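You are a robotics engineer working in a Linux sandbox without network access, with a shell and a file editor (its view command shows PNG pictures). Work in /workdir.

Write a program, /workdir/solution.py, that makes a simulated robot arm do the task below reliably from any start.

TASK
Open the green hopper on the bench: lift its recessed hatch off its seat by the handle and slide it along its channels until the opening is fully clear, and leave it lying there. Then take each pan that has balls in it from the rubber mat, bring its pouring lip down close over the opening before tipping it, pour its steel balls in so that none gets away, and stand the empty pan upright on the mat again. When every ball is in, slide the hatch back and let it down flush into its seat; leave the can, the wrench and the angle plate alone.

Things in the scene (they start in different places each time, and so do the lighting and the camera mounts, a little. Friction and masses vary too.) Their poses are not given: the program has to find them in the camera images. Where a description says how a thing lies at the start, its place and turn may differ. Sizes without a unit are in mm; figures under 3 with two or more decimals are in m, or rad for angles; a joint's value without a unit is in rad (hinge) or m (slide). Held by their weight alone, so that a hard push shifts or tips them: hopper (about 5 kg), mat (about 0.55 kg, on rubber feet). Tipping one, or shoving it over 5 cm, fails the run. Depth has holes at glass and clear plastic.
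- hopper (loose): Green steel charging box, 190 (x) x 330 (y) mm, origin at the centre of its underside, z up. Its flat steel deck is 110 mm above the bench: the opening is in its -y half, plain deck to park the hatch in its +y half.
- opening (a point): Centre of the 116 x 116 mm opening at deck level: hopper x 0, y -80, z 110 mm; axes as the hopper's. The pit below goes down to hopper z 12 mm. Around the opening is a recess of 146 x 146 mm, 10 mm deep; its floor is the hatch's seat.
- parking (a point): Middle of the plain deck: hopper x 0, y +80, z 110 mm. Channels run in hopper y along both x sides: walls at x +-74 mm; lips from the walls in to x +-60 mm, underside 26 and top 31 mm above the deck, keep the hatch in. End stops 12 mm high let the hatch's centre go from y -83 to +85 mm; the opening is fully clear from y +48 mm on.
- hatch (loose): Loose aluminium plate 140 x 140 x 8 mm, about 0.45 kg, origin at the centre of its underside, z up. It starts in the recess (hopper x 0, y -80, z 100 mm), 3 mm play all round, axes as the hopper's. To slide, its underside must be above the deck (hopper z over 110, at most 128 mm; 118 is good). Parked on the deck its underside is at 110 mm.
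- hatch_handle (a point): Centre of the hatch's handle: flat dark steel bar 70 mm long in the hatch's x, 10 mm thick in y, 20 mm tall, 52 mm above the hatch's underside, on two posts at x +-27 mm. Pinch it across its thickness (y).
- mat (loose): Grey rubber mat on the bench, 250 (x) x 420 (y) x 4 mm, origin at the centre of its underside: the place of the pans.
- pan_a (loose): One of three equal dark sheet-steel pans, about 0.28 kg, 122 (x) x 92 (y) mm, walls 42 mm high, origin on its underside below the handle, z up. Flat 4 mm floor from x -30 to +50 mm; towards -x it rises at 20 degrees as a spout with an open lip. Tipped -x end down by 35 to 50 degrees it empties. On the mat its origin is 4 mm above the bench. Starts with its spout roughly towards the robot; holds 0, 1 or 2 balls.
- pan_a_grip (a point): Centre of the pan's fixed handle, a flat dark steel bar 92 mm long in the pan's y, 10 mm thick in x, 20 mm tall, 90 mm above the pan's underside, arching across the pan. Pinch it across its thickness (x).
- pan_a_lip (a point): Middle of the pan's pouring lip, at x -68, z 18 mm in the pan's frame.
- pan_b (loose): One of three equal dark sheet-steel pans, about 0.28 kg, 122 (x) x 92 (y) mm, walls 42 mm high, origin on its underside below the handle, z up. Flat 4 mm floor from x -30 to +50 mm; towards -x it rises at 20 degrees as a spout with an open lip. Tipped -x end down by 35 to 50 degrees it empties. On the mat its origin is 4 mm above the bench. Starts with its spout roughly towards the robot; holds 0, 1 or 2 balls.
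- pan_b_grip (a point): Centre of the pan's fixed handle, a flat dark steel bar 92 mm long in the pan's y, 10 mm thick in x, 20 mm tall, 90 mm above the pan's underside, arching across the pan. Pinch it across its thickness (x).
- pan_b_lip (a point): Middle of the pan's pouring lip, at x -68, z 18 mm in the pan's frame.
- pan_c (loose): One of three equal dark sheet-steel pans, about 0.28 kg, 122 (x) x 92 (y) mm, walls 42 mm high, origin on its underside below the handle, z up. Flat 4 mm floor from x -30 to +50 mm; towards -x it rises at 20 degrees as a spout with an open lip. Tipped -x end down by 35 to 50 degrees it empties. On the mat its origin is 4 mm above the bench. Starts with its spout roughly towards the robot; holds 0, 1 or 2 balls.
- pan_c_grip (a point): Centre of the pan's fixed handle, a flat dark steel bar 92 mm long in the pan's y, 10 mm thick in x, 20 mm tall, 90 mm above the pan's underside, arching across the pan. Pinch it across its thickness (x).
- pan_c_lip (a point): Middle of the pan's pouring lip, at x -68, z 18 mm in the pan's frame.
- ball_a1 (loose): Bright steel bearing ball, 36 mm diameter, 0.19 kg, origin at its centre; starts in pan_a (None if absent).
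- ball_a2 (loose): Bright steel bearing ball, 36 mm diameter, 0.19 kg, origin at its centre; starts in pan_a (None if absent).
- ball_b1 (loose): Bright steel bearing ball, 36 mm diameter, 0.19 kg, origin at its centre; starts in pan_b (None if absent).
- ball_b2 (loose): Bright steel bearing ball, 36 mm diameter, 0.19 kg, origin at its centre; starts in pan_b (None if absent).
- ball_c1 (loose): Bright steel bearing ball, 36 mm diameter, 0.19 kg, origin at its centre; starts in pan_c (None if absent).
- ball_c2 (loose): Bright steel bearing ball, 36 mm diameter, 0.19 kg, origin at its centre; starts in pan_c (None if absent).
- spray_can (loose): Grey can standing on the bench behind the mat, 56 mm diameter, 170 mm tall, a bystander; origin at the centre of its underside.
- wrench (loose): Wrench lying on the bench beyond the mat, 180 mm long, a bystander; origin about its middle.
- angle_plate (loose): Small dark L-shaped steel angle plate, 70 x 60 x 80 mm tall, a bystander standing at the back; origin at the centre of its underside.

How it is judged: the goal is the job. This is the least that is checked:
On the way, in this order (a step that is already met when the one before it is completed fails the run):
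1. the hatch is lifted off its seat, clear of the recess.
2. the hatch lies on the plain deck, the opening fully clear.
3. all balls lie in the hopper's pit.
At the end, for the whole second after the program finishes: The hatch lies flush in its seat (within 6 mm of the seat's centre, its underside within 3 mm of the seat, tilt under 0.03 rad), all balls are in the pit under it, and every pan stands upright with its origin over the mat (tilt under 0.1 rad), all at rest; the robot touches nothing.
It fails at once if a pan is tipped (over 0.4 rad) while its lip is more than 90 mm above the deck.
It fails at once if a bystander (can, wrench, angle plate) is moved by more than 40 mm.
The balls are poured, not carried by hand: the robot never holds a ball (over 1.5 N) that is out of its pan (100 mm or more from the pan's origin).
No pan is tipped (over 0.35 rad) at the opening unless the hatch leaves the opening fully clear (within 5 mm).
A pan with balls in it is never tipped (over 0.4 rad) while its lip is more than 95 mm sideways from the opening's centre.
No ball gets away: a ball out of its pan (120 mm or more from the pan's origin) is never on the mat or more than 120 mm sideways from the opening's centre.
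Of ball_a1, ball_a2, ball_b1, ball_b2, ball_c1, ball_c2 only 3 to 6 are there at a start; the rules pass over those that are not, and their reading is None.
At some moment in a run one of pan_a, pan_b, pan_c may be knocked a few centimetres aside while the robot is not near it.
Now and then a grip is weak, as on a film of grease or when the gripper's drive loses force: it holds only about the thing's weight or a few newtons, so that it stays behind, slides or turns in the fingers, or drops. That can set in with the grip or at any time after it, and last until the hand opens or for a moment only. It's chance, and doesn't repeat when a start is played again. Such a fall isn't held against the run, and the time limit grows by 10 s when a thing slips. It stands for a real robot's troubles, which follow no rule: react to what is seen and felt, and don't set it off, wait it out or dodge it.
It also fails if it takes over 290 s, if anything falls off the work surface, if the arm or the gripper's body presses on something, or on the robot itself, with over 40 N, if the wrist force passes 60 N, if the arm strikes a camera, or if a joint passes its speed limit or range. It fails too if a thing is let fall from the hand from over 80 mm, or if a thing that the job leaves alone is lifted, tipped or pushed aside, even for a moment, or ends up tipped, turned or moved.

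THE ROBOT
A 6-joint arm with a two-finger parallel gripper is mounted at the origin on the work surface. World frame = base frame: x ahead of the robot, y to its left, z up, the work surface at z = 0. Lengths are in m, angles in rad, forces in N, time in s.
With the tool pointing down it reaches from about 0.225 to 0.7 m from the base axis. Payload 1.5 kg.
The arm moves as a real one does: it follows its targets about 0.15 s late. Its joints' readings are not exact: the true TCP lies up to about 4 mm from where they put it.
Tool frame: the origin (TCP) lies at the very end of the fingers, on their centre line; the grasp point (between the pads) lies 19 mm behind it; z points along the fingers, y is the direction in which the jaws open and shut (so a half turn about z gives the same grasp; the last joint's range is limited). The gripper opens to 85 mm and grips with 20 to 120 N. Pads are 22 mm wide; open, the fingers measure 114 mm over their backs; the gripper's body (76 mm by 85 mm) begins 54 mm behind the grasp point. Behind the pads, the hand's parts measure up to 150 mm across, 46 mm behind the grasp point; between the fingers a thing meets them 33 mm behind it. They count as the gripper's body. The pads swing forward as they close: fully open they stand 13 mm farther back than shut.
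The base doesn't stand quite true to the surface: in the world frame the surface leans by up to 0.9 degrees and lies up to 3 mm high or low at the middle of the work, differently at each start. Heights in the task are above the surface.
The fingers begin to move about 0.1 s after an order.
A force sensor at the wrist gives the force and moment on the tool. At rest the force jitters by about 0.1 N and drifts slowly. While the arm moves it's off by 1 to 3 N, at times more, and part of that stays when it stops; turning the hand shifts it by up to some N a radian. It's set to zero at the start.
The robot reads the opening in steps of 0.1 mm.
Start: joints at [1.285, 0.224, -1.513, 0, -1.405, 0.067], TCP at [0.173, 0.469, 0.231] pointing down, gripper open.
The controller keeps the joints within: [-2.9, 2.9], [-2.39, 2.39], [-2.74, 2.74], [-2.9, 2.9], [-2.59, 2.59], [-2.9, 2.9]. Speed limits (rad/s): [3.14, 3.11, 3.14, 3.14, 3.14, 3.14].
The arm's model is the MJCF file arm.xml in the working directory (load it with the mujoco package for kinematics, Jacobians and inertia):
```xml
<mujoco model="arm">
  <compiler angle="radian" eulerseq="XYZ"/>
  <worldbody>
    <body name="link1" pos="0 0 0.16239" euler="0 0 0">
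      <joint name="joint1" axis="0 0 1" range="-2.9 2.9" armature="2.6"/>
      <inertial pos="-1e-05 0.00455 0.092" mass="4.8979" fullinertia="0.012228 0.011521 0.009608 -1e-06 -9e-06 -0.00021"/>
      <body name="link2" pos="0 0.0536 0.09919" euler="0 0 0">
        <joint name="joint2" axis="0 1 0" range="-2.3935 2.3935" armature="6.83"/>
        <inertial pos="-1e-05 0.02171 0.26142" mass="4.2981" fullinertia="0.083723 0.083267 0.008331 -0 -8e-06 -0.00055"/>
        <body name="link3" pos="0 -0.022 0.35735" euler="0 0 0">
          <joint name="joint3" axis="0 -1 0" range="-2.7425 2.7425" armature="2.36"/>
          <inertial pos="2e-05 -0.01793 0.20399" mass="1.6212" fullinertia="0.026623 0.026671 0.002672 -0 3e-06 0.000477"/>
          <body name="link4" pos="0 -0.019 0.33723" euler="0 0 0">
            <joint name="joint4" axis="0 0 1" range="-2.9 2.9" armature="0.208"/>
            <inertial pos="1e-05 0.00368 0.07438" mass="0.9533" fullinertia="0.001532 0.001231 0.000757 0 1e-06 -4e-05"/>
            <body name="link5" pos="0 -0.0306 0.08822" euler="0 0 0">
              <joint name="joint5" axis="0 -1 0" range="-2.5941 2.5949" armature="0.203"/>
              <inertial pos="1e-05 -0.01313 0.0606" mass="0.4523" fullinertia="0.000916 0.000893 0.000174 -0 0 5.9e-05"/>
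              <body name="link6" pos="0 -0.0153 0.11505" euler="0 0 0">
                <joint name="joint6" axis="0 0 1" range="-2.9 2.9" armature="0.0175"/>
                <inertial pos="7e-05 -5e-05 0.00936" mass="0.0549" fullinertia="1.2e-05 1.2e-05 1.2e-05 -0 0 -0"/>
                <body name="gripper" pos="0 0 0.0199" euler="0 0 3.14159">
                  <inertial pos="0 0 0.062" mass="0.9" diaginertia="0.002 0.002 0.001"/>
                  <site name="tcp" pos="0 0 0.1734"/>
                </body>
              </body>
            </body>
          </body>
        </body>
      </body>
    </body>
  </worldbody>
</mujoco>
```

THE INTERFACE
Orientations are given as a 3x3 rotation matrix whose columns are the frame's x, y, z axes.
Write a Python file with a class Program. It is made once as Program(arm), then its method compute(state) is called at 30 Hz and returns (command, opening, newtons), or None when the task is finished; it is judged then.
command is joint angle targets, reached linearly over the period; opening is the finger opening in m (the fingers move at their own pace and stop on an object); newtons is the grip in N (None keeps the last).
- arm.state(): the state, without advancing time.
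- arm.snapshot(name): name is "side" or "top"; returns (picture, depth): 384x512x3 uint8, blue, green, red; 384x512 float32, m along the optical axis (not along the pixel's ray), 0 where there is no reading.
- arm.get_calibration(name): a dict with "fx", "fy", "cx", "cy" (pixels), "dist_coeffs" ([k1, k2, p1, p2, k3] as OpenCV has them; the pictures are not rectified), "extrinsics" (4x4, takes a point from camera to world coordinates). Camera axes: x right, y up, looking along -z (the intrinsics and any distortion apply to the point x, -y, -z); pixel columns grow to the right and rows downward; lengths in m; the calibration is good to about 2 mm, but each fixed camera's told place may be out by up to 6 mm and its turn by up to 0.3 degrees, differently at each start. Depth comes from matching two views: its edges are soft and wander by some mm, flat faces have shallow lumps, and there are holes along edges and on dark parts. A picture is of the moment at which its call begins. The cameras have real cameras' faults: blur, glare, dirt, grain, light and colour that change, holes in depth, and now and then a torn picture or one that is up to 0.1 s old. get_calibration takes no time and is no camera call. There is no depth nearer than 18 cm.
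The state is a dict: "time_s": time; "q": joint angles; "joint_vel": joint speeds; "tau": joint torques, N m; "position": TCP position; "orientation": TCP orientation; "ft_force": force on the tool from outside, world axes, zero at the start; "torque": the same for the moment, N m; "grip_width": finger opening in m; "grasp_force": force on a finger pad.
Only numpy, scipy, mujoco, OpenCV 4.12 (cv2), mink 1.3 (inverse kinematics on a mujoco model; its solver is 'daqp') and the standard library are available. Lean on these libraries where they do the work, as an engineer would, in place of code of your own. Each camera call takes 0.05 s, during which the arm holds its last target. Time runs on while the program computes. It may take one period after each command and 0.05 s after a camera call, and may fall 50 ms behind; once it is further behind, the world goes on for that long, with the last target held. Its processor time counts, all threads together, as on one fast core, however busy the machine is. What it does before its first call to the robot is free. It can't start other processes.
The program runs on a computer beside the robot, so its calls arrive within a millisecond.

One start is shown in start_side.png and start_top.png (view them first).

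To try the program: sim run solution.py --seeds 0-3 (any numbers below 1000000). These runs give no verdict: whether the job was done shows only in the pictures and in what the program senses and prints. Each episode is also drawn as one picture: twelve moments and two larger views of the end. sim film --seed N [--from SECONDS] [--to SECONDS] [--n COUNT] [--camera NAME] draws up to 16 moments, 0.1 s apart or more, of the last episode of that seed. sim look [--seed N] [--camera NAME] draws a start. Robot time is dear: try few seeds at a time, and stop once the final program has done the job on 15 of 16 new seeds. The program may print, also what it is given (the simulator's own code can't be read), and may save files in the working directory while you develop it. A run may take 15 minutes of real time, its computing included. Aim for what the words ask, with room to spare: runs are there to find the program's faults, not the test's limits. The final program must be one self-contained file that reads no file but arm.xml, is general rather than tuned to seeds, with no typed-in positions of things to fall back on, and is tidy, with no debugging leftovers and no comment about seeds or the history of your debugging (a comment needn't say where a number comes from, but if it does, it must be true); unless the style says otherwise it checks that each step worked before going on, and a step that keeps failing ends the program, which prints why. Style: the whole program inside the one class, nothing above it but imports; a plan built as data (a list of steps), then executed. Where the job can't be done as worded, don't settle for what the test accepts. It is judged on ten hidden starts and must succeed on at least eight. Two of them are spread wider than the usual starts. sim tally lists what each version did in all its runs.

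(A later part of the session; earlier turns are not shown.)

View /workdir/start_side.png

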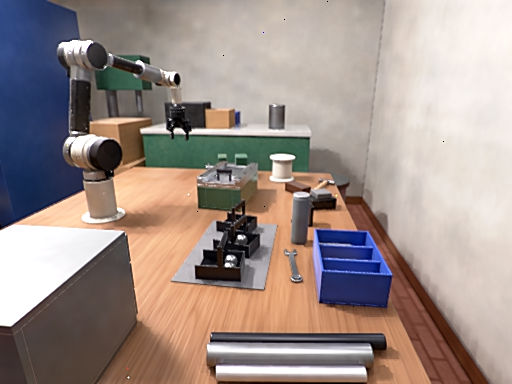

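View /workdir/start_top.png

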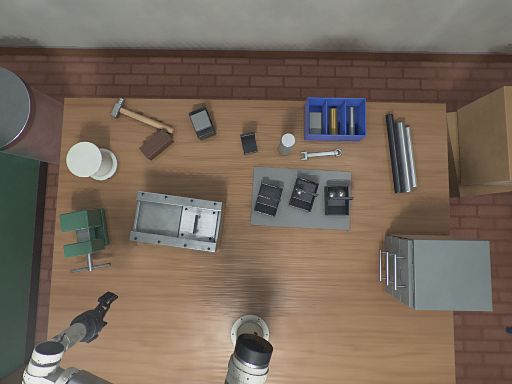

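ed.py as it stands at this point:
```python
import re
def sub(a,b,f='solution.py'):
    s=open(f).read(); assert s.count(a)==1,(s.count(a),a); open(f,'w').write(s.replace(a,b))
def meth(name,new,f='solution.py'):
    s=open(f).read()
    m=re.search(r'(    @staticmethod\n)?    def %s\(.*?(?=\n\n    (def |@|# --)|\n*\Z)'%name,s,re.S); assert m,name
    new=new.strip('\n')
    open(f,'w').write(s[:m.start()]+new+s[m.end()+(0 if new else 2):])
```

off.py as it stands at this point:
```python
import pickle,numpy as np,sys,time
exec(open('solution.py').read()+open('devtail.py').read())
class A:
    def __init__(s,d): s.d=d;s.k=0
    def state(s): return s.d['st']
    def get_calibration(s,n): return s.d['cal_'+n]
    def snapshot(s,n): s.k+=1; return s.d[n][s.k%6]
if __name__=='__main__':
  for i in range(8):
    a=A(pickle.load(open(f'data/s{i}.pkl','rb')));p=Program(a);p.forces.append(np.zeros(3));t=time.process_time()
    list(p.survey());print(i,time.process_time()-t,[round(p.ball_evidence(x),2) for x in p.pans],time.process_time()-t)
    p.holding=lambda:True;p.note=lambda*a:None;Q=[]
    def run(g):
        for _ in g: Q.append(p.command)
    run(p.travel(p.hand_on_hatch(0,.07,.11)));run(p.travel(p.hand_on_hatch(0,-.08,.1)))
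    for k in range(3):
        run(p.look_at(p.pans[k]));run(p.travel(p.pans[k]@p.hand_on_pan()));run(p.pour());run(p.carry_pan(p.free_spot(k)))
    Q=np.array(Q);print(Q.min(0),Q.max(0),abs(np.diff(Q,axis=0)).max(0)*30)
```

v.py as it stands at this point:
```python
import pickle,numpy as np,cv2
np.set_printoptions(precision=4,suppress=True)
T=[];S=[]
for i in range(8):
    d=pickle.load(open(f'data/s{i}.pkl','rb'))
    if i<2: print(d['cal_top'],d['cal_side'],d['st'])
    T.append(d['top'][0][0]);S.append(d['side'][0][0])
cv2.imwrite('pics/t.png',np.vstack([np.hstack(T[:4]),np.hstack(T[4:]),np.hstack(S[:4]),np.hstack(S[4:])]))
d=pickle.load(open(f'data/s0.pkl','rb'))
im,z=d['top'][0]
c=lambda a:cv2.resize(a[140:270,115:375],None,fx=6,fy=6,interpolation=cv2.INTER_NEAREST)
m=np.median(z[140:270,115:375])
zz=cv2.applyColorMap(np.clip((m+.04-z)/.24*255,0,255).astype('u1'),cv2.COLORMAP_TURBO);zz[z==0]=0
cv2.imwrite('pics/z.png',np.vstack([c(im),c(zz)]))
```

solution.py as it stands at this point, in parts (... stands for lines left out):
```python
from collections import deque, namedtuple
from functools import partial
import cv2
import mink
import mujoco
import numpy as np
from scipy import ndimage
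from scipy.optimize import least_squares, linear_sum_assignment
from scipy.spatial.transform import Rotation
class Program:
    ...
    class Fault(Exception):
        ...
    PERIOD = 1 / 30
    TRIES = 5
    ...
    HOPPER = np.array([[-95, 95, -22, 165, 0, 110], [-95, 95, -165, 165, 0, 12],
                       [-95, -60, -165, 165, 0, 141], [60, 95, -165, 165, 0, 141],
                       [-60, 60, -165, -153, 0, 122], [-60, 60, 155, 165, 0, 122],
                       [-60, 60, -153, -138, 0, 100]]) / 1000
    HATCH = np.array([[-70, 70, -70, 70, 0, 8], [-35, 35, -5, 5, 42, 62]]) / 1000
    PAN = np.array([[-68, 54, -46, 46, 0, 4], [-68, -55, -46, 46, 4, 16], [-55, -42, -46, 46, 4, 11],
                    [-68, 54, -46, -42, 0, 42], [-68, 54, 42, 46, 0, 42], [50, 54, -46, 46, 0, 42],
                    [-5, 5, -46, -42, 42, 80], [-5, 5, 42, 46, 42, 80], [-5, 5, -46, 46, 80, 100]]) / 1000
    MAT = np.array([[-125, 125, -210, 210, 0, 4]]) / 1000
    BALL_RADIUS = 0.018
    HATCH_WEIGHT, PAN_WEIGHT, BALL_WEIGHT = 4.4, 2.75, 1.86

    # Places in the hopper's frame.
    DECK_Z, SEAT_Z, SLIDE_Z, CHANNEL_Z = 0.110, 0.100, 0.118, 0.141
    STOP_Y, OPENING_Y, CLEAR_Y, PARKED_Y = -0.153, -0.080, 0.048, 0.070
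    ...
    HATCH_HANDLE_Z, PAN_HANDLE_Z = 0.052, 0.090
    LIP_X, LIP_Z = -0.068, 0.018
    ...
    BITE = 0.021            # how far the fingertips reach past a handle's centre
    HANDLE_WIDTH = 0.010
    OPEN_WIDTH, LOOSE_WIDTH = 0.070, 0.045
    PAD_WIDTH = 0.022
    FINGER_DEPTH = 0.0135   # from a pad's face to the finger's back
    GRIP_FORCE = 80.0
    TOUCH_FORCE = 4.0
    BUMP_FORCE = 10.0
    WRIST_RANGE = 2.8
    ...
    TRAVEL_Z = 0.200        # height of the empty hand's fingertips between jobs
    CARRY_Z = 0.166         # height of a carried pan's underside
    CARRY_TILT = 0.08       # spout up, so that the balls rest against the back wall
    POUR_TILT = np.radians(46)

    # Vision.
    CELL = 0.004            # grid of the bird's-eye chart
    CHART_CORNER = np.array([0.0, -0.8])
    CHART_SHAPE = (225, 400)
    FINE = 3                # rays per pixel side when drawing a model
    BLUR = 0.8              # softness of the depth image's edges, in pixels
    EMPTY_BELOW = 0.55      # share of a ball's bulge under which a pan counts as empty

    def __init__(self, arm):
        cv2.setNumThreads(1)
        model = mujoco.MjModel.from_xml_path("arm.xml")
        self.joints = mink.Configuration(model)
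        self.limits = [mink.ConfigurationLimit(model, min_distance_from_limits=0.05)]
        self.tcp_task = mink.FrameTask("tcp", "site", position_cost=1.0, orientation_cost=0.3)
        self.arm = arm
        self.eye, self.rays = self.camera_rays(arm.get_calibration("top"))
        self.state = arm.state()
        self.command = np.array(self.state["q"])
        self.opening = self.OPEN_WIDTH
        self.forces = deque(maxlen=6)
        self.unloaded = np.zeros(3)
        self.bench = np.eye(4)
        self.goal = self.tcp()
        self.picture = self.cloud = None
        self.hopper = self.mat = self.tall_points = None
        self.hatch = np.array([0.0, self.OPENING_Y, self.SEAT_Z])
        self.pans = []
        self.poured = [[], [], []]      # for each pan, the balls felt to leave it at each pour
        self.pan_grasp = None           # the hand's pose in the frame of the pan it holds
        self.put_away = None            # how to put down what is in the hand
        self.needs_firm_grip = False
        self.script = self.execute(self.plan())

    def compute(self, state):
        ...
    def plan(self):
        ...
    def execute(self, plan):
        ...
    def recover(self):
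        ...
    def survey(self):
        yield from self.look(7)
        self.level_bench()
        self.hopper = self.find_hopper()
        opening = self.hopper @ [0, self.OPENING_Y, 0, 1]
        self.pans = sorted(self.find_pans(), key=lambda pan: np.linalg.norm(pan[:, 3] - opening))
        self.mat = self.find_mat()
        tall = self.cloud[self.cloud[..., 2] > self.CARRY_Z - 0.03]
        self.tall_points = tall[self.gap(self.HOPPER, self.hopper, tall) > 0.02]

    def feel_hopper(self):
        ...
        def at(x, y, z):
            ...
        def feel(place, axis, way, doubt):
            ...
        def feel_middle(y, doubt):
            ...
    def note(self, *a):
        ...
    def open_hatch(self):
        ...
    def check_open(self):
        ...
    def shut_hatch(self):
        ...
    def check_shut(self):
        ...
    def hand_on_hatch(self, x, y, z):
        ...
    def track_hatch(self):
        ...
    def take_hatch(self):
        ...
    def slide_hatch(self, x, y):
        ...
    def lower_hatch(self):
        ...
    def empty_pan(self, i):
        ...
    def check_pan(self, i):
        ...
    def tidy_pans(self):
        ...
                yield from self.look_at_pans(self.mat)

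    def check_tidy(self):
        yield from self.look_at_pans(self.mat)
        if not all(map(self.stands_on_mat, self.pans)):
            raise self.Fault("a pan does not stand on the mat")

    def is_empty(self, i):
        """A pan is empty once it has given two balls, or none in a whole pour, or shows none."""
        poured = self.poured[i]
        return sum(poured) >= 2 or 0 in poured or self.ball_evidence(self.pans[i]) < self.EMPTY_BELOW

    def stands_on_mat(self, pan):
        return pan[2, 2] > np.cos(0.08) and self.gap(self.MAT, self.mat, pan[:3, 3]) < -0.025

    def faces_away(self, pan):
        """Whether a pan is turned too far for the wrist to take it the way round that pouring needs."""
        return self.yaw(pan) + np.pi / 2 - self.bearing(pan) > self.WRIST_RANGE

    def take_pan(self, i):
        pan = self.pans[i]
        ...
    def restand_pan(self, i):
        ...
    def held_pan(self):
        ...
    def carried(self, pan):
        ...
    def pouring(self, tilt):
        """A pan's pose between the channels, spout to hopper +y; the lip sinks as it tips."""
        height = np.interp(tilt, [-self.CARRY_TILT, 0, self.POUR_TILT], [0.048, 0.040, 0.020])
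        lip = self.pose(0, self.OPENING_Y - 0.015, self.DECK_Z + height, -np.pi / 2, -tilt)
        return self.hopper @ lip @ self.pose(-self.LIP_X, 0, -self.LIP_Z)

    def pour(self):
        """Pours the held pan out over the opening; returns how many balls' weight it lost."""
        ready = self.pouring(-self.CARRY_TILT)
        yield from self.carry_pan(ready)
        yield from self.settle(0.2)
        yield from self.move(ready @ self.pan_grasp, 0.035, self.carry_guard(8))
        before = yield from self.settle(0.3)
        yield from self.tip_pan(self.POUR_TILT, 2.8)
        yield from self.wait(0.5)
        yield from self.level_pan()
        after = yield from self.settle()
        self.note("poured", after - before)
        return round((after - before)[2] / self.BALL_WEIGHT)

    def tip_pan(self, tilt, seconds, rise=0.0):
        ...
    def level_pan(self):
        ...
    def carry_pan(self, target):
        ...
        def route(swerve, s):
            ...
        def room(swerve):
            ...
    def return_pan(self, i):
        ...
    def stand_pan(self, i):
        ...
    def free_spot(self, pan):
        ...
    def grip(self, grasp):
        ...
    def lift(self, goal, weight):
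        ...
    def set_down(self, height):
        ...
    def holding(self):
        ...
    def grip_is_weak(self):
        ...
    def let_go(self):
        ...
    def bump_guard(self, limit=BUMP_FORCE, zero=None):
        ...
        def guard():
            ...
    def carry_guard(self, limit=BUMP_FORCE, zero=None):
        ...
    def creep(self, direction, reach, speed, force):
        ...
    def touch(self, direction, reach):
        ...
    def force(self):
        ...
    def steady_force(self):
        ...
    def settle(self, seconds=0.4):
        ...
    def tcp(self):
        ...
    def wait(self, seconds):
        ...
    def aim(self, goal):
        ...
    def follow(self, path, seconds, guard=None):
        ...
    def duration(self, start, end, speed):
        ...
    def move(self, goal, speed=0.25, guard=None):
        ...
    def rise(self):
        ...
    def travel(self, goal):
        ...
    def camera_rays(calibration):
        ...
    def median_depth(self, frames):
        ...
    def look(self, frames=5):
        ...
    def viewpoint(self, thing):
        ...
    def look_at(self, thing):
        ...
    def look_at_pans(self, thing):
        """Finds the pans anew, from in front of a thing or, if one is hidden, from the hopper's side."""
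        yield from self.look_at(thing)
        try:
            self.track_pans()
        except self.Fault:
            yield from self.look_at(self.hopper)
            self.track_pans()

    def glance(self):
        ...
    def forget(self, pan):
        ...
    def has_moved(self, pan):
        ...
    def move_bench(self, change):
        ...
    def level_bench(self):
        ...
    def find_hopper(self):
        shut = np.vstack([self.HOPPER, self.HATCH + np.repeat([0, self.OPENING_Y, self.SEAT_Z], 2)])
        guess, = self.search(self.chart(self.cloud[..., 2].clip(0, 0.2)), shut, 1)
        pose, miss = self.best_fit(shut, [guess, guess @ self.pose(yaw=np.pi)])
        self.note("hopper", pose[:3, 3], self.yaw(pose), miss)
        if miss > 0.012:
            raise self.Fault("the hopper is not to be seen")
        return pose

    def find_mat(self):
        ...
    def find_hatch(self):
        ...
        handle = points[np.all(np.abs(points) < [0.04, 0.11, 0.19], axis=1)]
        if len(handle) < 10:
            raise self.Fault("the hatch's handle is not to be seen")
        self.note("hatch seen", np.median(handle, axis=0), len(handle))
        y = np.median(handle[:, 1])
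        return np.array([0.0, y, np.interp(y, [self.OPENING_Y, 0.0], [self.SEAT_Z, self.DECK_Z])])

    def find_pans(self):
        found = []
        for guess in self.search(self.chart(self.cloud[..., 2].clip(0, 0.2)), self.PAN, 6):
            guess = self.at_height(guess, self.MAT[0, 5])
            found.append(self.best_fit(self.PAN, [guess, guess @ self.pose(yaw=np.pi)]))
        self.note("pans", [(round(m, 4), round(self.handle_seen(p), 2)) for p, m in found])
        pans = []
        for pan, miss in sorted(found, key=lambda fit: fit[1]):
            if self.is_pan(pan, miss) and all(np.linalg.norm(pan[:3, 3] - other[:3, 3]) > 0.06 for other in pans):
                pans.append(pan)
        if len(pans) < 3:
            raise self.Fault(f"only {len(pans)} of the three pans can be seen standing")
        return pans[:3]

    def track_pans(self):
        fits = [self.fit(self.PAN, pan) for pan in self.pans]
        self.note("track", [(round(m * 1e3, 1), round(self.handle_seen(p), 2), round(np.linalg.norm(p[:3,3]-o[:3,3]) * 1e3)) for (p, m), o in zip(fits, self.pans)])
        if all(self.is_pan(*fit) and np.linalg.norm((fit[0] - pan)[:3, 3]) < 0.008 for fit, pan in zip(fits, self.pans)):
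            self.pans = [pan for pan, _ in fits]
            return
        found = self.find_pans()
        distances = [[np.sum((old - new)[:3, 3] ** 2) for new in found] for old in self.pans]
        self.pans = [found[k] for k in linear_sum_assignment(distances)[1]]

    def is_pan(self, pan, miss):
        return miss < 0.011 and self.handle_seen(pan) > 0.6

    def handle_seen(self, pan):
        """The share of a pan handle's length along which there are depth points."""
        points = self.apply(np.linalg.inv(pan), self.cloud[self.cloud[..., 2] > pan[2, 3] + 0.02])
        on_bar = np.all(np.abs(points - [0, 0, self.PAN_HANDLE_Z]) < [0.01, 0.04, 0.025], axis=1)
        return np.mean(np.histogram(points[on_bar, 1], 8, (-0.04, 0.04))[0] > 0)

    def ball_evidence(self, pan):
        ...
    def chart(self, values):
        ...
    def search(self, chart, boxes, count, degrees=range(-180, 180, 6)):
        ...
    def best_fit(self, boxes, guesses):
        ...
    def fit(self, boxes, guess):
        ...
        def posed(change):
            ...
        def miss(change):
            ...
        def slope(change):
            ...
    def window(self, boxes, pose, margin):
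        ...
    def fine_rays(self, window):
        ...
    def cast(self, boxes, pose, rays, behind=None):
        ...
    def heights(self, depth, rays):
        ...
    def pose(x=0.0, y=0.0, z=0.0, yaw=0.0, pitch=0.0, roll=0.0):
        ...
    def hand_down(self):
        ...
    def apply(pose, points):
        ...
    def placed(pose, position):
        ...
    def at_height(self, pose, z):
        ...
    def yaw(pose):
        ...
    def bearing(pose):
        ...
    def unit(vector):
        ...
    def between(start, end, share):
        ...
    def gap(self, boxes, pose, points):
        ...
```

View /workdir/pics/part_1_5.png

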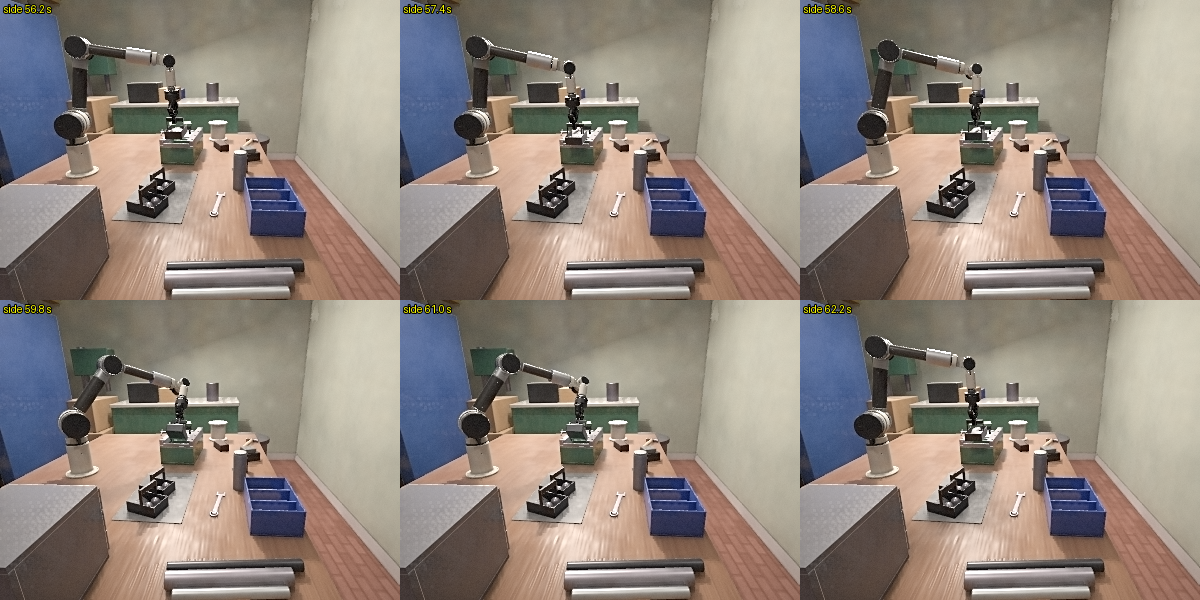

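```bash
cd /workdir; cat > e4.py <<'E'
from ed import *
sub("self.OPENING_Y - 0.015","self.OPENING_Y - 0.022")
sub("self.POUR_TILT, 2.8","self.POUR_TILT, 3.2")
sub("    MAT = np.array","    BALL_SPACE = np.array([[-44, 50, -42, 42, 0, 42]]) / 1000\n    MAT = np.array")
sub("EMPTY_BELOW = 0.55      # share of a ball's bulge under which a pan counts as empty","MAYBE_BALL, PLAIN_BALL = 0.5, 0.8       # shares of a ball's bulge in the depth image")
meth('is_empty','''
    def is_empty(self, i):
        """A pan that may hold a ball is poured; it is poured again only if one plainly shows and can be left."""
        poured = self.poured[i]
        if not poured:
            self.most_evidence[i] = max(self.most_evidence[i], self.ball_evidence(self.pans[i]))
            return self.most_evidence[i] < self.MAYBE_BALL
        return sum(poured) >= 2 or 0 in poured or self.ball_evidence(self.pans[i]) < self.PLAIN_BALL
''')
sub("        self.mat = self.find_mat()\n","        self.most_evidence = [self.ball_evidence(pan) for pan in self.pans]\n        self.note('evidence', np.array(self.most_evidence))\n        self.mat = self.find_mat()\n")
sub("        self.poured = [[]","        self.most_evidence = []         # for each pan, the strongest sign of a ball seen in it\n        self.poured = [[]")
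meth('find_pans','''
    def find_pans(self):
        """The pans that stand on the bench, best seen first; each one found helps to fit its neighbours."""
        places = [self.at_height(place, self.MAT[0, 5])
                  for place in self.search(self.chart(self.cloud[..., 2].clip(0, 0.2)), self.PAN, 6)]
        fits = [self.fit_pan(place @ self.pose(yaw=turn), []) for place in places for turn in (0, np.pi)]
        pans = []
        while fits and len(pans) < 3:
            best, miss = min(fits, key=lambda fit: fit[1])
            self.note("found", miss)
            if miss > self.PAN_MISS:
                break
            pans.append(best)
            distances = [np.linalg.norm((pan - best)[:3, 3]) for pan, _ in fits]
            fits = [self.fit_pan(fit[0], pans) if distance < 0.16 else fit
                    for fit, distance in zip(fits, distances) if distance > 0.07]
        self.note("next", min(f[1] for f in fits))
        return pans
''')
meth('track_pans','''
    def track_pans(self):
        """Fits each pan where it was, and searches the bench if any of them has left its place."""
        fits = [self.fit_pan(pan, self.pans[:i] + self.pans[i + 1:]) for i, pan in enumerate(self.pans)]
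        self.note("track", [(round(m * 1e3, 1), round(np.linalg.norm(p[:3,3]-o[:3,3]) * 1e3)) for (p, m), o in zip(fits, self.pans)])
        found = [new for (new, miss), old in zip(fits, self.pans)
                 if miss < self.PAN_MISS and np.linalg.norm((new - old)[:3, 3]) < 0.008]
        if len(found) < 3:
            found = self.find_pans()
        if len(found) < 3:
            raise self.Fault("not all three pans can be seen")
        distances = [[np.sum((old - new)[:3, 3] ** 2) for new in found] for old in self.pans]
        self.pans = [found[k] for k in linear_sum_assignment(distances)[1]]
''')
meth('is_pan','''
    def fit_pan(self, guess, neighbours):
        scenery = [(self.HOPPER, self.hopper)] + [(self.PAN, pan) for pan in neighbours]
        return self.fit(self.PAN, guess, scenery, self.BALL_SPACE)
''')
meth('handle_seen','')
meth('best_fit','')
sub("self.best_fit(shut, [guess, guess @ self.pose(yaw=np.pi)])","min((self.fit(shut, guess @ self.pose(yaw=turn)) for turn in (0, np.pi)), key=lambda fit: fit[1])")
sub("if miss > 0.012:","if miss > self.HOPPER_MISS:")
sub("    MAYBE_BALL,","    HOPPER_MISS, PAN_MISS = 0.012, 0.0075   # greatest mean height error of a true fit\n    MAYBE_BALL,")
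sub('''        self.most_evidence = [self''','''        if len(self.pans) < 3:
            raise self.Fault("not all three pans can be seen")
        self.most_evidence = [self''')
meth('fit','''
    def fit(self, boxes, guess, scenery=(), contents=np.empty((0, 6))):
        """Shifts and turns a shape until its drawn depth matches the seen; returns pose and mean miss.

        Scenery is other shapes with their poses; contents is room in the shape that may or may not be filled.
        """
        window, near = self.window(boxes, guess, 0.012)
        rays, seen = self.fine_rays(window), self.cloud[window][..., 2]
        usable = near & np.isfinite(seen)
        behind = None
        for shape, pose in scenery:
            behind = self.cast(shape, pose, rays, behind)

        def posed(change):
            return guess @ self.pose(*change[:2] / 1000, yaw=change[2] / 100)

        def miss(change):
            pose = posed(change)
            bare = self.cast(boxes, pose, rays, behind)
            full = self.cast(contents, pose, rays, bare)
            return (seen - seen.clip(self.heights(bare, rays), self.heights(full, rays)))[usable]

        def slope(change):
            return np.transpose([(miss(change + step) - miss(change - step)) / 2 for step in np.eye(3)])

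        result = least_squares(miss, np.zeros(3), slope, loss="soft_l1", f_scale=0.005, x_scale=5.0,
                               ftol=1e-4, max_nfev=12)
        return posed(result.x), np.abs(result.fun).mean()
''')
E
python e4.py
cat > t2.py <<'E'
from off import *
for i in range(28):
    a=A(pickle.load(open(f'data/s{i}.pkl','rb')));p=Program(a);p.forces.append(np.zeros(3));N=[];p.note=lambda*a:N.append(a);t=time.process_time()
    list(p.survey())
    print(i,np.array([n[1] for n in N if n[0] in('found','next')])*1e3,np.array(p.most_evidence),np.array([p.yaw(x) for x in p.pans]),'flip',min(p.fit_pan(x@p.pose(yaw=np.pi),[])[1] for x in p.pans).round(4),round(time.process_time()-t,1))
E
OMP_NUM_THREADS=1 python t2.py
cat > inject.py <<'E'

Dev = Program
class Program(Dev):
    """test only: loosens the fingers once at a chosen moment"""
    def __init__(s, arm):
        s.calls={}; s.t0=None
        super().__init__(arm)
        s.case=CASES.get(s.id)
        if s.case:
            name,nth,delay=s.case[:3]; f=getattr(s,name)
            def g(*a,**k):
                s.calls[name]=s.calls.get(name,0)+1
                if s.calls[name]==nth: s.t0=s.state['time_s']+delay; print('INJECT',s.case,s.t0)
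                return f(*a,**k)
            setattr(s,name,g)
    def compute(s, st):
        on=s.t0 and 0<st['time_s']-s.t0<0.5
        if on and len(s.case)>3: st=dict(st,grasp_force=15.)
        r=super().compute(st)
        if r and on and len(s.case)==3: return r[0],max(r[1],0.0115),r[2]
        return r
E
(cat solution.py devtail.py inject.py; echo "CASES={'227546':('tip_pan',1,3.0),'34830':('carry_pan',4,1.8),'784122':('carry_pan',1,1.0),'556033':('slide_hatch',1,2.8)}") > inj.py; sim run inj.py --seeds 3,4,5,7 | grep -v "mat \[\|hopper \["
```

```text
0 [2.8873 2.9992 3.0817 9.4045] [1.5403 1.0963 1.4645] [-0.3173  0.0382 -0.1479] flip 0.0041 3.2
1 [ 3.1093  3.3681  3.5397 10.0389] [1.3417 1.3495 1.2368] [-0.1654 -0.0045  0.3422] flip 0.0045 3.1
2 [ 2.9371  3.0816  3.3037 10.2356] [1.1222 0.999  1.241 ] [-0.2753  0.0385  0.1319] flip 0.0044 3.1
3 [2.7764 3.0747 3.4613 8.9946] [1.1174 1.1633 1.373 ] [-0.1514 -0.1292  0.3422] flip 0.004 2.9
4 [2.984  3.1497 4.0033 8.8628] [0.9731 1.1123 1.1763] [ 0.1042 -0.0969 -0.2715] flip 0.0043 3.0
5 [2.9709 3.1245 3.5409 9.1313] [1.0742 1.2517 1.1698] [ 0.2263 -0.3341 -0.3399] flip 0.0041 3.0
6 [2.9498 3.8118 4.0628 9.8234] [0.3064 1.0059 1.1403] [-0.0134  0.0542  0.2227] flip 0.0047 3.0
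7 [2.6788 3.1672 3.565  9.5142] [1.1131 1.1707 1.3779] [-0.3369  0.3065 -0.0017] flip 0.0041 3.2
8 [ 2.539   3.1296  3.4207 10.216 ] [1.1444 1.4703 0.9041] [-0.2017  0.0469 -0.1306] flip 0.0039 3.0
9 [2.8186 3.8849 3.9566 9.2416] [0.2202 0.8568 1.0272] [0.307  0.1256 0.132 ] flip 0.0045 3.0
10 [2.6683 2.9128 2.9616 9.162 ] [1.2364 1.3987 1.3981] [0.2648 0.2816 0.2505] flip 0.0042 3.1
11 [3.1676 3.5398 3.8954 9.6777] [0.3294 1.2438 1.0372] [ 0.0259  0.2126 -0.0074] flip 0.0042 3.0
12 [2.8472 2.941  2.9772 9.7146] [0.8603 1.317  1.0259] [-0.1872  0.236  -0.064 ] flip 0.0043 3.0
13 [3.0599 3.1103 3.6227 8.8455] [1.3175 1.0481 1.1628] [ 0.0649 -0.0101  0.0324] flip 0.0044 3.1
14 [ 3.0807  3.2233  3.2928 10.5933] [1.061  1.2646 1.493 ] [-0.1074 -0.1845 -0.0579] flip 0.0042 2.9
15 [3.1259 3.4015 3.4427 9.0148] [1.0683 1.5614 1.5394] [0.3293 0.3412 0.3308] flip 0.0043 3.1
16 [3.2585 3.476  3.506  8.9668] [1.0312 1.1614 1.0917] [-0.0494 -0.1269  0.3222] flip 0.0043 2.8
17 [3.0064 3.0122 3.6379 8.9432] [1.4042 1.0345 1.2089] [-0.2243 -0.0058 -0.3578] flip 0.0041 2.9
18 [2.7381 3.073  3.3057 8.9847] [1.4153 0.9439 1.0446] [-0.3061 -0.3173  0.1283] flip 0.0041 3.0
19 [3.1417 3.4072 3.8329 9.8884] [1.1783 1.0437 1.4371] [0.0788 0.0005 0.2663] flip 0.0042 3.1
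20 [3.0049 3.0479 3.1164 9.7955] [1.069  1.2844 0.9879] [-0.2921  0.23   -0.3364] flip 0.0041 2.9
21 [ 3.0054  3.299   3.7923 10.2147] [1.3777 1.1442 1.5532] [ 0.1488 -0.1018 -0.3232] flip 0.004 3.2
22 [2.7916 3.3479 3.3962 8.6461] [1.353  1.2496 0.9408] [ 0.1469  0.2187 -0.0279] flip 0.004 3.1
23 [2.7356 3.0175 4.3519 9.3161] [1.2195 0.1864 1.2614] [ 0.1521  0.2635 -0.1444] flip 0.0037 3.1
24 [3.0271 3.1498 3.3051 9.7371] [0.1649 1.2301 1.4589] [ 0.0839 -0.231  -0.1225] flip 0.0041 3.0
25 [3.0503 3.2211 3.2468 9.6244] [0.4225 1.2463 1.0791] [-0.0095  0.1324  0.1034] flip 0.0045 3.0
26 [2.7602 2.8183 3.5995 8.8671] [1.2792 1.2314 1.0879] [-0.1914  0.2843  0.2386] flip 0.0039 3.3
27 [2.9757 3.2953 3.9096 9.5585] [1.1534 0.2471 1.0023] [-0.0653 -0.1336 -0.1243] flip 0.0041 3.2
seed 3: ran (167.23 s, 4.7 s of it while the program computed)
  peaks (forces smoothed over 0.04 s; joint_speed as a share of its limit): {'wrist_N': 12.19, 'joint_speed': 0.71}
  printed:
    0.3 found 0.0024
    0.3 found 0.0031
    0.3 found 0.0038
    0.3 next 0.0086
    0.3 evidence [1.2318 1.1053 1.3866]
    27.6 offset [-0.0009 -0.0031 -0.005 ] -0.011
    33.7 hatch gripped [-0.0002 -0.0796  0.0998]
    INJECT ('slide_hatch', 1, 2.8) 36.491699999999994
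    open the hatch, try 1: the grip has gone weak
    35.9 hatch lowered [ 0.0023 -0.0785  0.1157]
    39.6 hatch seen [ 0.0012 -0.0813  0.1483] 72
    45.3 hatch gripped [ 0.     -0.0811  0.0998]
    47.2 weight 5.9217
    51.5 hatch lowered [0.0004 0.0703 0.1103]
    55.3 hatch seen [0.0017 0.0684 0.1527] 114
    56.9 track [(2.7, 1), (3.2, 13), (3.2, 0)]
    56.9 found 0.0028
    56.9 found 0.0032
    56.9 found 0.0034
    56.9 next 0.0089
    65.3 weight 7.3686
    75.0 poured [-0.4087  0.0511  3.7911]
    75.0 spot [(0.0, array([0., 0.])), (0.0, array([0., 0.]))]
    81.3 set down 0.0055
    84.7 track [(3.0, 3), (3.4, 1), (3.0, 1)]
    84.7 after [0.32, 1.13, 1.32]
    86.1 track [(2.9, 0), (3.4, 0), (3.2, 0)]
    93.4 weight 7.3264
    103.2 poured [ 0.2861 -0.0575  3.749 ]
    103.2 spot [(0.0, array([0., 0.])), (0.0, array([0., 0.]))]
    109.9 set down -0.0003
    113.4 track [(3.0, 0), (3.7, 5), (3.3, 0)]
    113.4 after [0.31, 0.3, 1.41]
    114.9 track [(3.3, 0), (3.6, 0), (3.2, 0)]
    122.2 weight 7.0932
    132.7 poured [ 0.3843 -0.1038  3.6951]
    132.7 spot [(0.004, array([-0.0014,  0.0033])), (0.0, array([0., 0.]))]
    140.2 set down -0.0002
    143.7 track [(3.0, 0), (3.6, 0), (3.3, 3)]
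    143.7 after [0.26, 0.16, 0.67]
    150.0 hatch gripped [0.0004 0.0705 0.1103]
    151.0 weight 5.3015
    156.1 hatch lowered [ 0.     -0.0799  0.0998]
    163.0 proud -0.0005
    163.0 hatch seen [-0.005  -0.083   0.1451] 66
    164.8 track [(3.1, 0), (3.8, 1), (3.5, 0)]
    165.6 track [(2.9, 0), (3.6, 1), (3.4, 0)]
    Done: the balls are in, the hatch is shut and the pans stand on the mat.
    id 556033
    WEAK 34.6-34.8 gf 58
seed 4: ran (95.75 s, 14.53 s of it while the program computed)
  peaks (forces smoothed over 0.04 s; joint_speed as a share of its limit): {'wrist_N': 17.66, 'joint_speed': 0.66}
  printed:
    0.3 found 0.0029
    0.3 found 0.003
    0.3 found 0.0039
    0.3 next 0.0087
    0.3 evidence [0.9636 1.1037 1.1134]
    27.6 offset [ 0.0021 -0.0072  0.0045] 0.0001
    33.7 hatch gripped [ 0.     -0.0799  0.0998]
    35.6 weight 5.0372
    39.9 hatch lowered [0.0001 0.0701 0.11  ]
    43.9 hatch seen [0.0013 0.0693 0.151 ] 105
    45.6 track [(4.0, 1), (3.1, 0), (3.1, 0)]
    52.9 weight 4.3045
    INJECT ('tip_pan', 1, 3.0) 60.65
    empty pan 1, try 1: the grip has gone weak
    65.3 track [(13.1, 0), (3.1, 0), (2.9, 0)]
    65.3 found 0.0029
    65.3 found 0.0031
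    65.3 found 0.0092
    65.3 next 0.0092
    68.4 track [(13.4, 0), (3.1, 0), (2.9, 1)]
    68.4 found 0.003
    68.4 found 0.0031
    68.4 found 0.0091
    68.4 next 0.0091
    empty pan 1, try 2: not all three pans can be seen
    73.0 track [(13.3, 0), (3.2, 0), (3.0, 1)]
    73.0 found 0.003
    73.0 found 0.0032
    73.0 found 0.0091
    73.0 next 0.0091
    76.3 track [(13.3, 0), (3.2, 1), (3.0, 1)]
    76.3 found 0.003
    76.3 found 0.0032
    76.3 found 0.0091
    76.3 next 0.0091
    empty pan 1, try 3: not all three pans can be seen
    80.8 track [(13.4, 0), (3.3, 0), (3.0, 1)]
    80.8 found 0.003
    80.8 found 0.0033
    80.8 found 0.0091
    80.8 next 0.0091
    84.0 track [(13.1, 0), (3.0, 1), (3.0, 1)]
    84.0 found 0.0029
    84.0 found 0.003
    84.0 found 0.0089
    84.0 next 0.0089
    empty pan 1, try 4: not all three pans can be seen
    88.4 track [(13.1, 0), (3.1, 0), (2.9, 1)]
    88.4 found 0.0028
    88.4 found 0.0031
    88.4 found 0.0092
    88.4 next 0.0092
    91.4 track [(13.2, 1), (3.3, 0), (3.0, 0)]
    91.4 found 0.0029
    91.4 found 0.0033
    91.4 found 0.0091
    91.4 next 0.0091
    empty pan 1, try 5: not all three pans can be seen
    Stopped: could not empty pan 1 in 5 tries.
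    id 227546
    WEAK 60.8-61.3 gf 1
seed 5: ran (190.67 s, 6.65 s of it while the program computed)
  peaks (forces smoothed over 0.04 s; joint_speed as a share of its limit): {'wrist_N': 14.23, 'joint_speed': 0.7}
  printed:
    0.3 found 0.0031
    0.3 found 0.0035
    0.3 found 0.0035
    0.3 next 0.009
    0.3 evidence [1.0146 1.2224 1.2544]
    27.7 offset [-0.0011 -0.006  -0.0014] -0.0044
    33.8 hatch gripped [ 0.     -0.0799  0.0998]
    35.8 weight 5.6781
    40.1 hatch lowered [0.0003 0.0702 0.1098]
    43.9 hatch seen [-0.0044  0.0696  0.1524] 119
    45.6 track [(3.0, 1), (3.6, 1), (3.1, 0)]
    52.9 weight 6.8918
    63.2 poured [-0.0398 -0.0703  3.563 ]
    63.2 spot [(0.0, array([0., 0.])), (0.0, array([0., 0.]))]
    70.5 set down -0.0003
    73.9 track [(3.1, 0), (3.8, 4), (3.3, 0)]
    73.9 after [0.32, 1.21, 1.14]
    75.2 track [(3.3, 1), (3.5, 1), (3.1, 0)]
    empty pan 2, try 1: the grip has gone weak
    81.2 spot [(0.027, array([0.0272, 0.0023])), (0.01, array([-0.0025,  0.0099]))]
    87.8 set down 0.002
    91.2 track [(3.1, 1), (3.4, 1), (3.1, 0)]
    empty pan 2, try 2: the grip has gone weak
    97.2 spot [(0.007, array([-0.0002,  0.0068])), (0.007, array([-0.0002,  0.0068]))]
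    INJECT ('carry_pan', 4, 1.8) 99.4083
    102.4 track [(3.6, 0), (13.1, 0), (3.2, 0)]
    102.4 found 0.0032
    102.4 found 0.0032
    102.4 found 0.0086
    102.4 next 0.0086
    105.6 track [(3.6, 0), (12.7, 0), (3.1, 0)]
    105.6 found 0.0029
    105.6 found 0.0031
    105.6 found 0.0032
    105.6 next 0.0089
    114.4 weight 6.5045
    125.0 poured [-0.0408  0.2037  3.8033]
    125.0 spot [(0.185, array([ 0.179 , -0.0463])), (0.115, array([ 0.1071, -0.0426]))]
    131.8 set down 0.0022
    135.1 track [(3.5, 1), (3.2, 2), (3.2, 1)]
    135.1 after [0.24, 0.41, 1.24]
    136.6 track [(3.3, 1), (3.3, 0), (3.3, 0)]
    143.9 weight 5.9756
    154.4 poured [-0.0822 -0.2289  3.8302]
    154.4 spot [(0.0, array([0., 0.])), (0.0, array([0., 0.]))]
    161.9 set down -0.0003
    165.4 track [(3.3, 1), (3.5, 0), (3.3, 2)]
    165.4 after [0.32, 0.41, 0.22]
    167.6 hatch seen [-0.0043  0.0685  0.1547] 129
    173.3 hatch gripped [0.0002 0.0686 0.1102]
    174.4 weight 5.839
    179.4 hatch lowered [ 0.0001 -0.08    0.1003]
    186.4 proud -0.0
    186.4 hatch seen [-0.0004 -0.0805  0.1458] 69
    188.2 track [(3.1, 1), (3.6, 0), (3.4, 1)]
    189.0 track [(3.5, 0), (3.4, 0), (3.4, 0)]
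    Done: the balls are in, the hatch is shut and the pans stand on the mat.
    id 34830
    WEAK 80.7-81.6 gf 15
    WEAK 96.6-97.5 gf 12
seed 7: ran (170.58 s, 5.17 s of it while the program computed)
  peaks (forces smoothed over 0.04 s; joint_speed as a share of its limit): {'wrist_N': 9.32, 'joint_speed': 0.67}
  printed:
    0.3 found 0.0027
    0.3 found 0.003
    0.3 found 0.0037
    0.3 next 0.0095
    0.3 evidence [1.0183 1.1708 1.4004]
    28.0 offset [ 0.0012 -0.0026 -0.0014] -0.0065
    34.1 hatch gripped [ 0.     -0.0801  0.0998]
    36.0 weight 5.5034
    40.3 hatch lowered [0.0004 0.0701 0.1099]
    44.2 hatch seen [0.0014 0.067  0.1505] 106
    45.9 track [(3.3, 1), (3.1, 6), (2.7, 0)]
    53.1 weight 5.8214
    INJECT ('carry_pan', 1, 1.0) 54.15
    empty pan 1, try 1: the grip has gone weak
    54.4 spot [(0.004, array([0.0015, 0.0041])), (0.01, array([0.0015, 0.0101]))]
    57.6 track [(7.7, 21), (3.5, 0), (2.9, 0)]
    57.6 found 0.0029
    57.6 found 0.0035
    57.6 found 0.0038
    57.6 next 0.0096
    66.4 weight 5.6873
    75.9 poured [ 0.1635 -0.0868  1.9569]
    75.9 spot [(0.009, array([-0.0022,  0.0046])), (0.0, array([0., 0.]))]
    83.0 set down -0.0001
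    86.4 track [(3.8, 5), (3.3, 0), (3.1, 1)]
    86.4 after [0.65, 1.09, 1.33]
    87.8 track [(3.6, 0), (3.1, 0), (2.7, 0)]
    95.1 weight 6.3853
    105.5 poured [ 0.1008 -0.0454  3.1603]
    105.5 spot [(0.005, array([ 0.0011, -0.0048])), (0.0, array([0., 0.]))]
    112.6 set down 0.0
    116.0 track [(3.7, 0), (3.4, 5), (2.7, 0)]
    116.0 after [0.39, 0.55, 1.4]
    117.5 track [(3.8, 0), (3.5, 0), (2.8, 0)]
    124.8 weight 6.9803
    134.9 poured [-0.1418  0.4708  4.0632]
    134.9 spot [(0.0, array([0., 0.])), (0.0, array([0., 0.]))]
    142.1 set down 0.0001
    145.5 track [(4.1, 0), (3.6, 0), (3.5, 5)]
    145.5 after [0.5, 0.78, 0.42]
    147.6 hatch seen [0.0013 0.0684 0.1518] 106
    153.3 hatch gripped [0.     0.0687 0.1103]
    154.4 weight 5.2816
    159.4 hatch lowered [ 0.0002 -0.0801  0.1002]
    166.4 proud -0.0001
    166.4 hatch seen [ 0.0013 -0.0808  0.1456] 68
    168.2 track [(3.7, 0), (3.4, 1), (3.7, 1)]
    169.0 track [(3.5, 0), (3.3, 0), (3.5, 1)]
    Done: the balls are in, the hatch is shut and the pans stand on the mat.
    id 784122
seed 3 drawn, picture: /workdir/pics/film_41_3.png
seed 4 drawn, picture: /workdir/pics/film_41_4.png
seed 5 drawn, picture: /workdir/pics/film_41_5.png
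seed 7 drawn, picture: /workdir/pics/film_41_7.png
4 run
```

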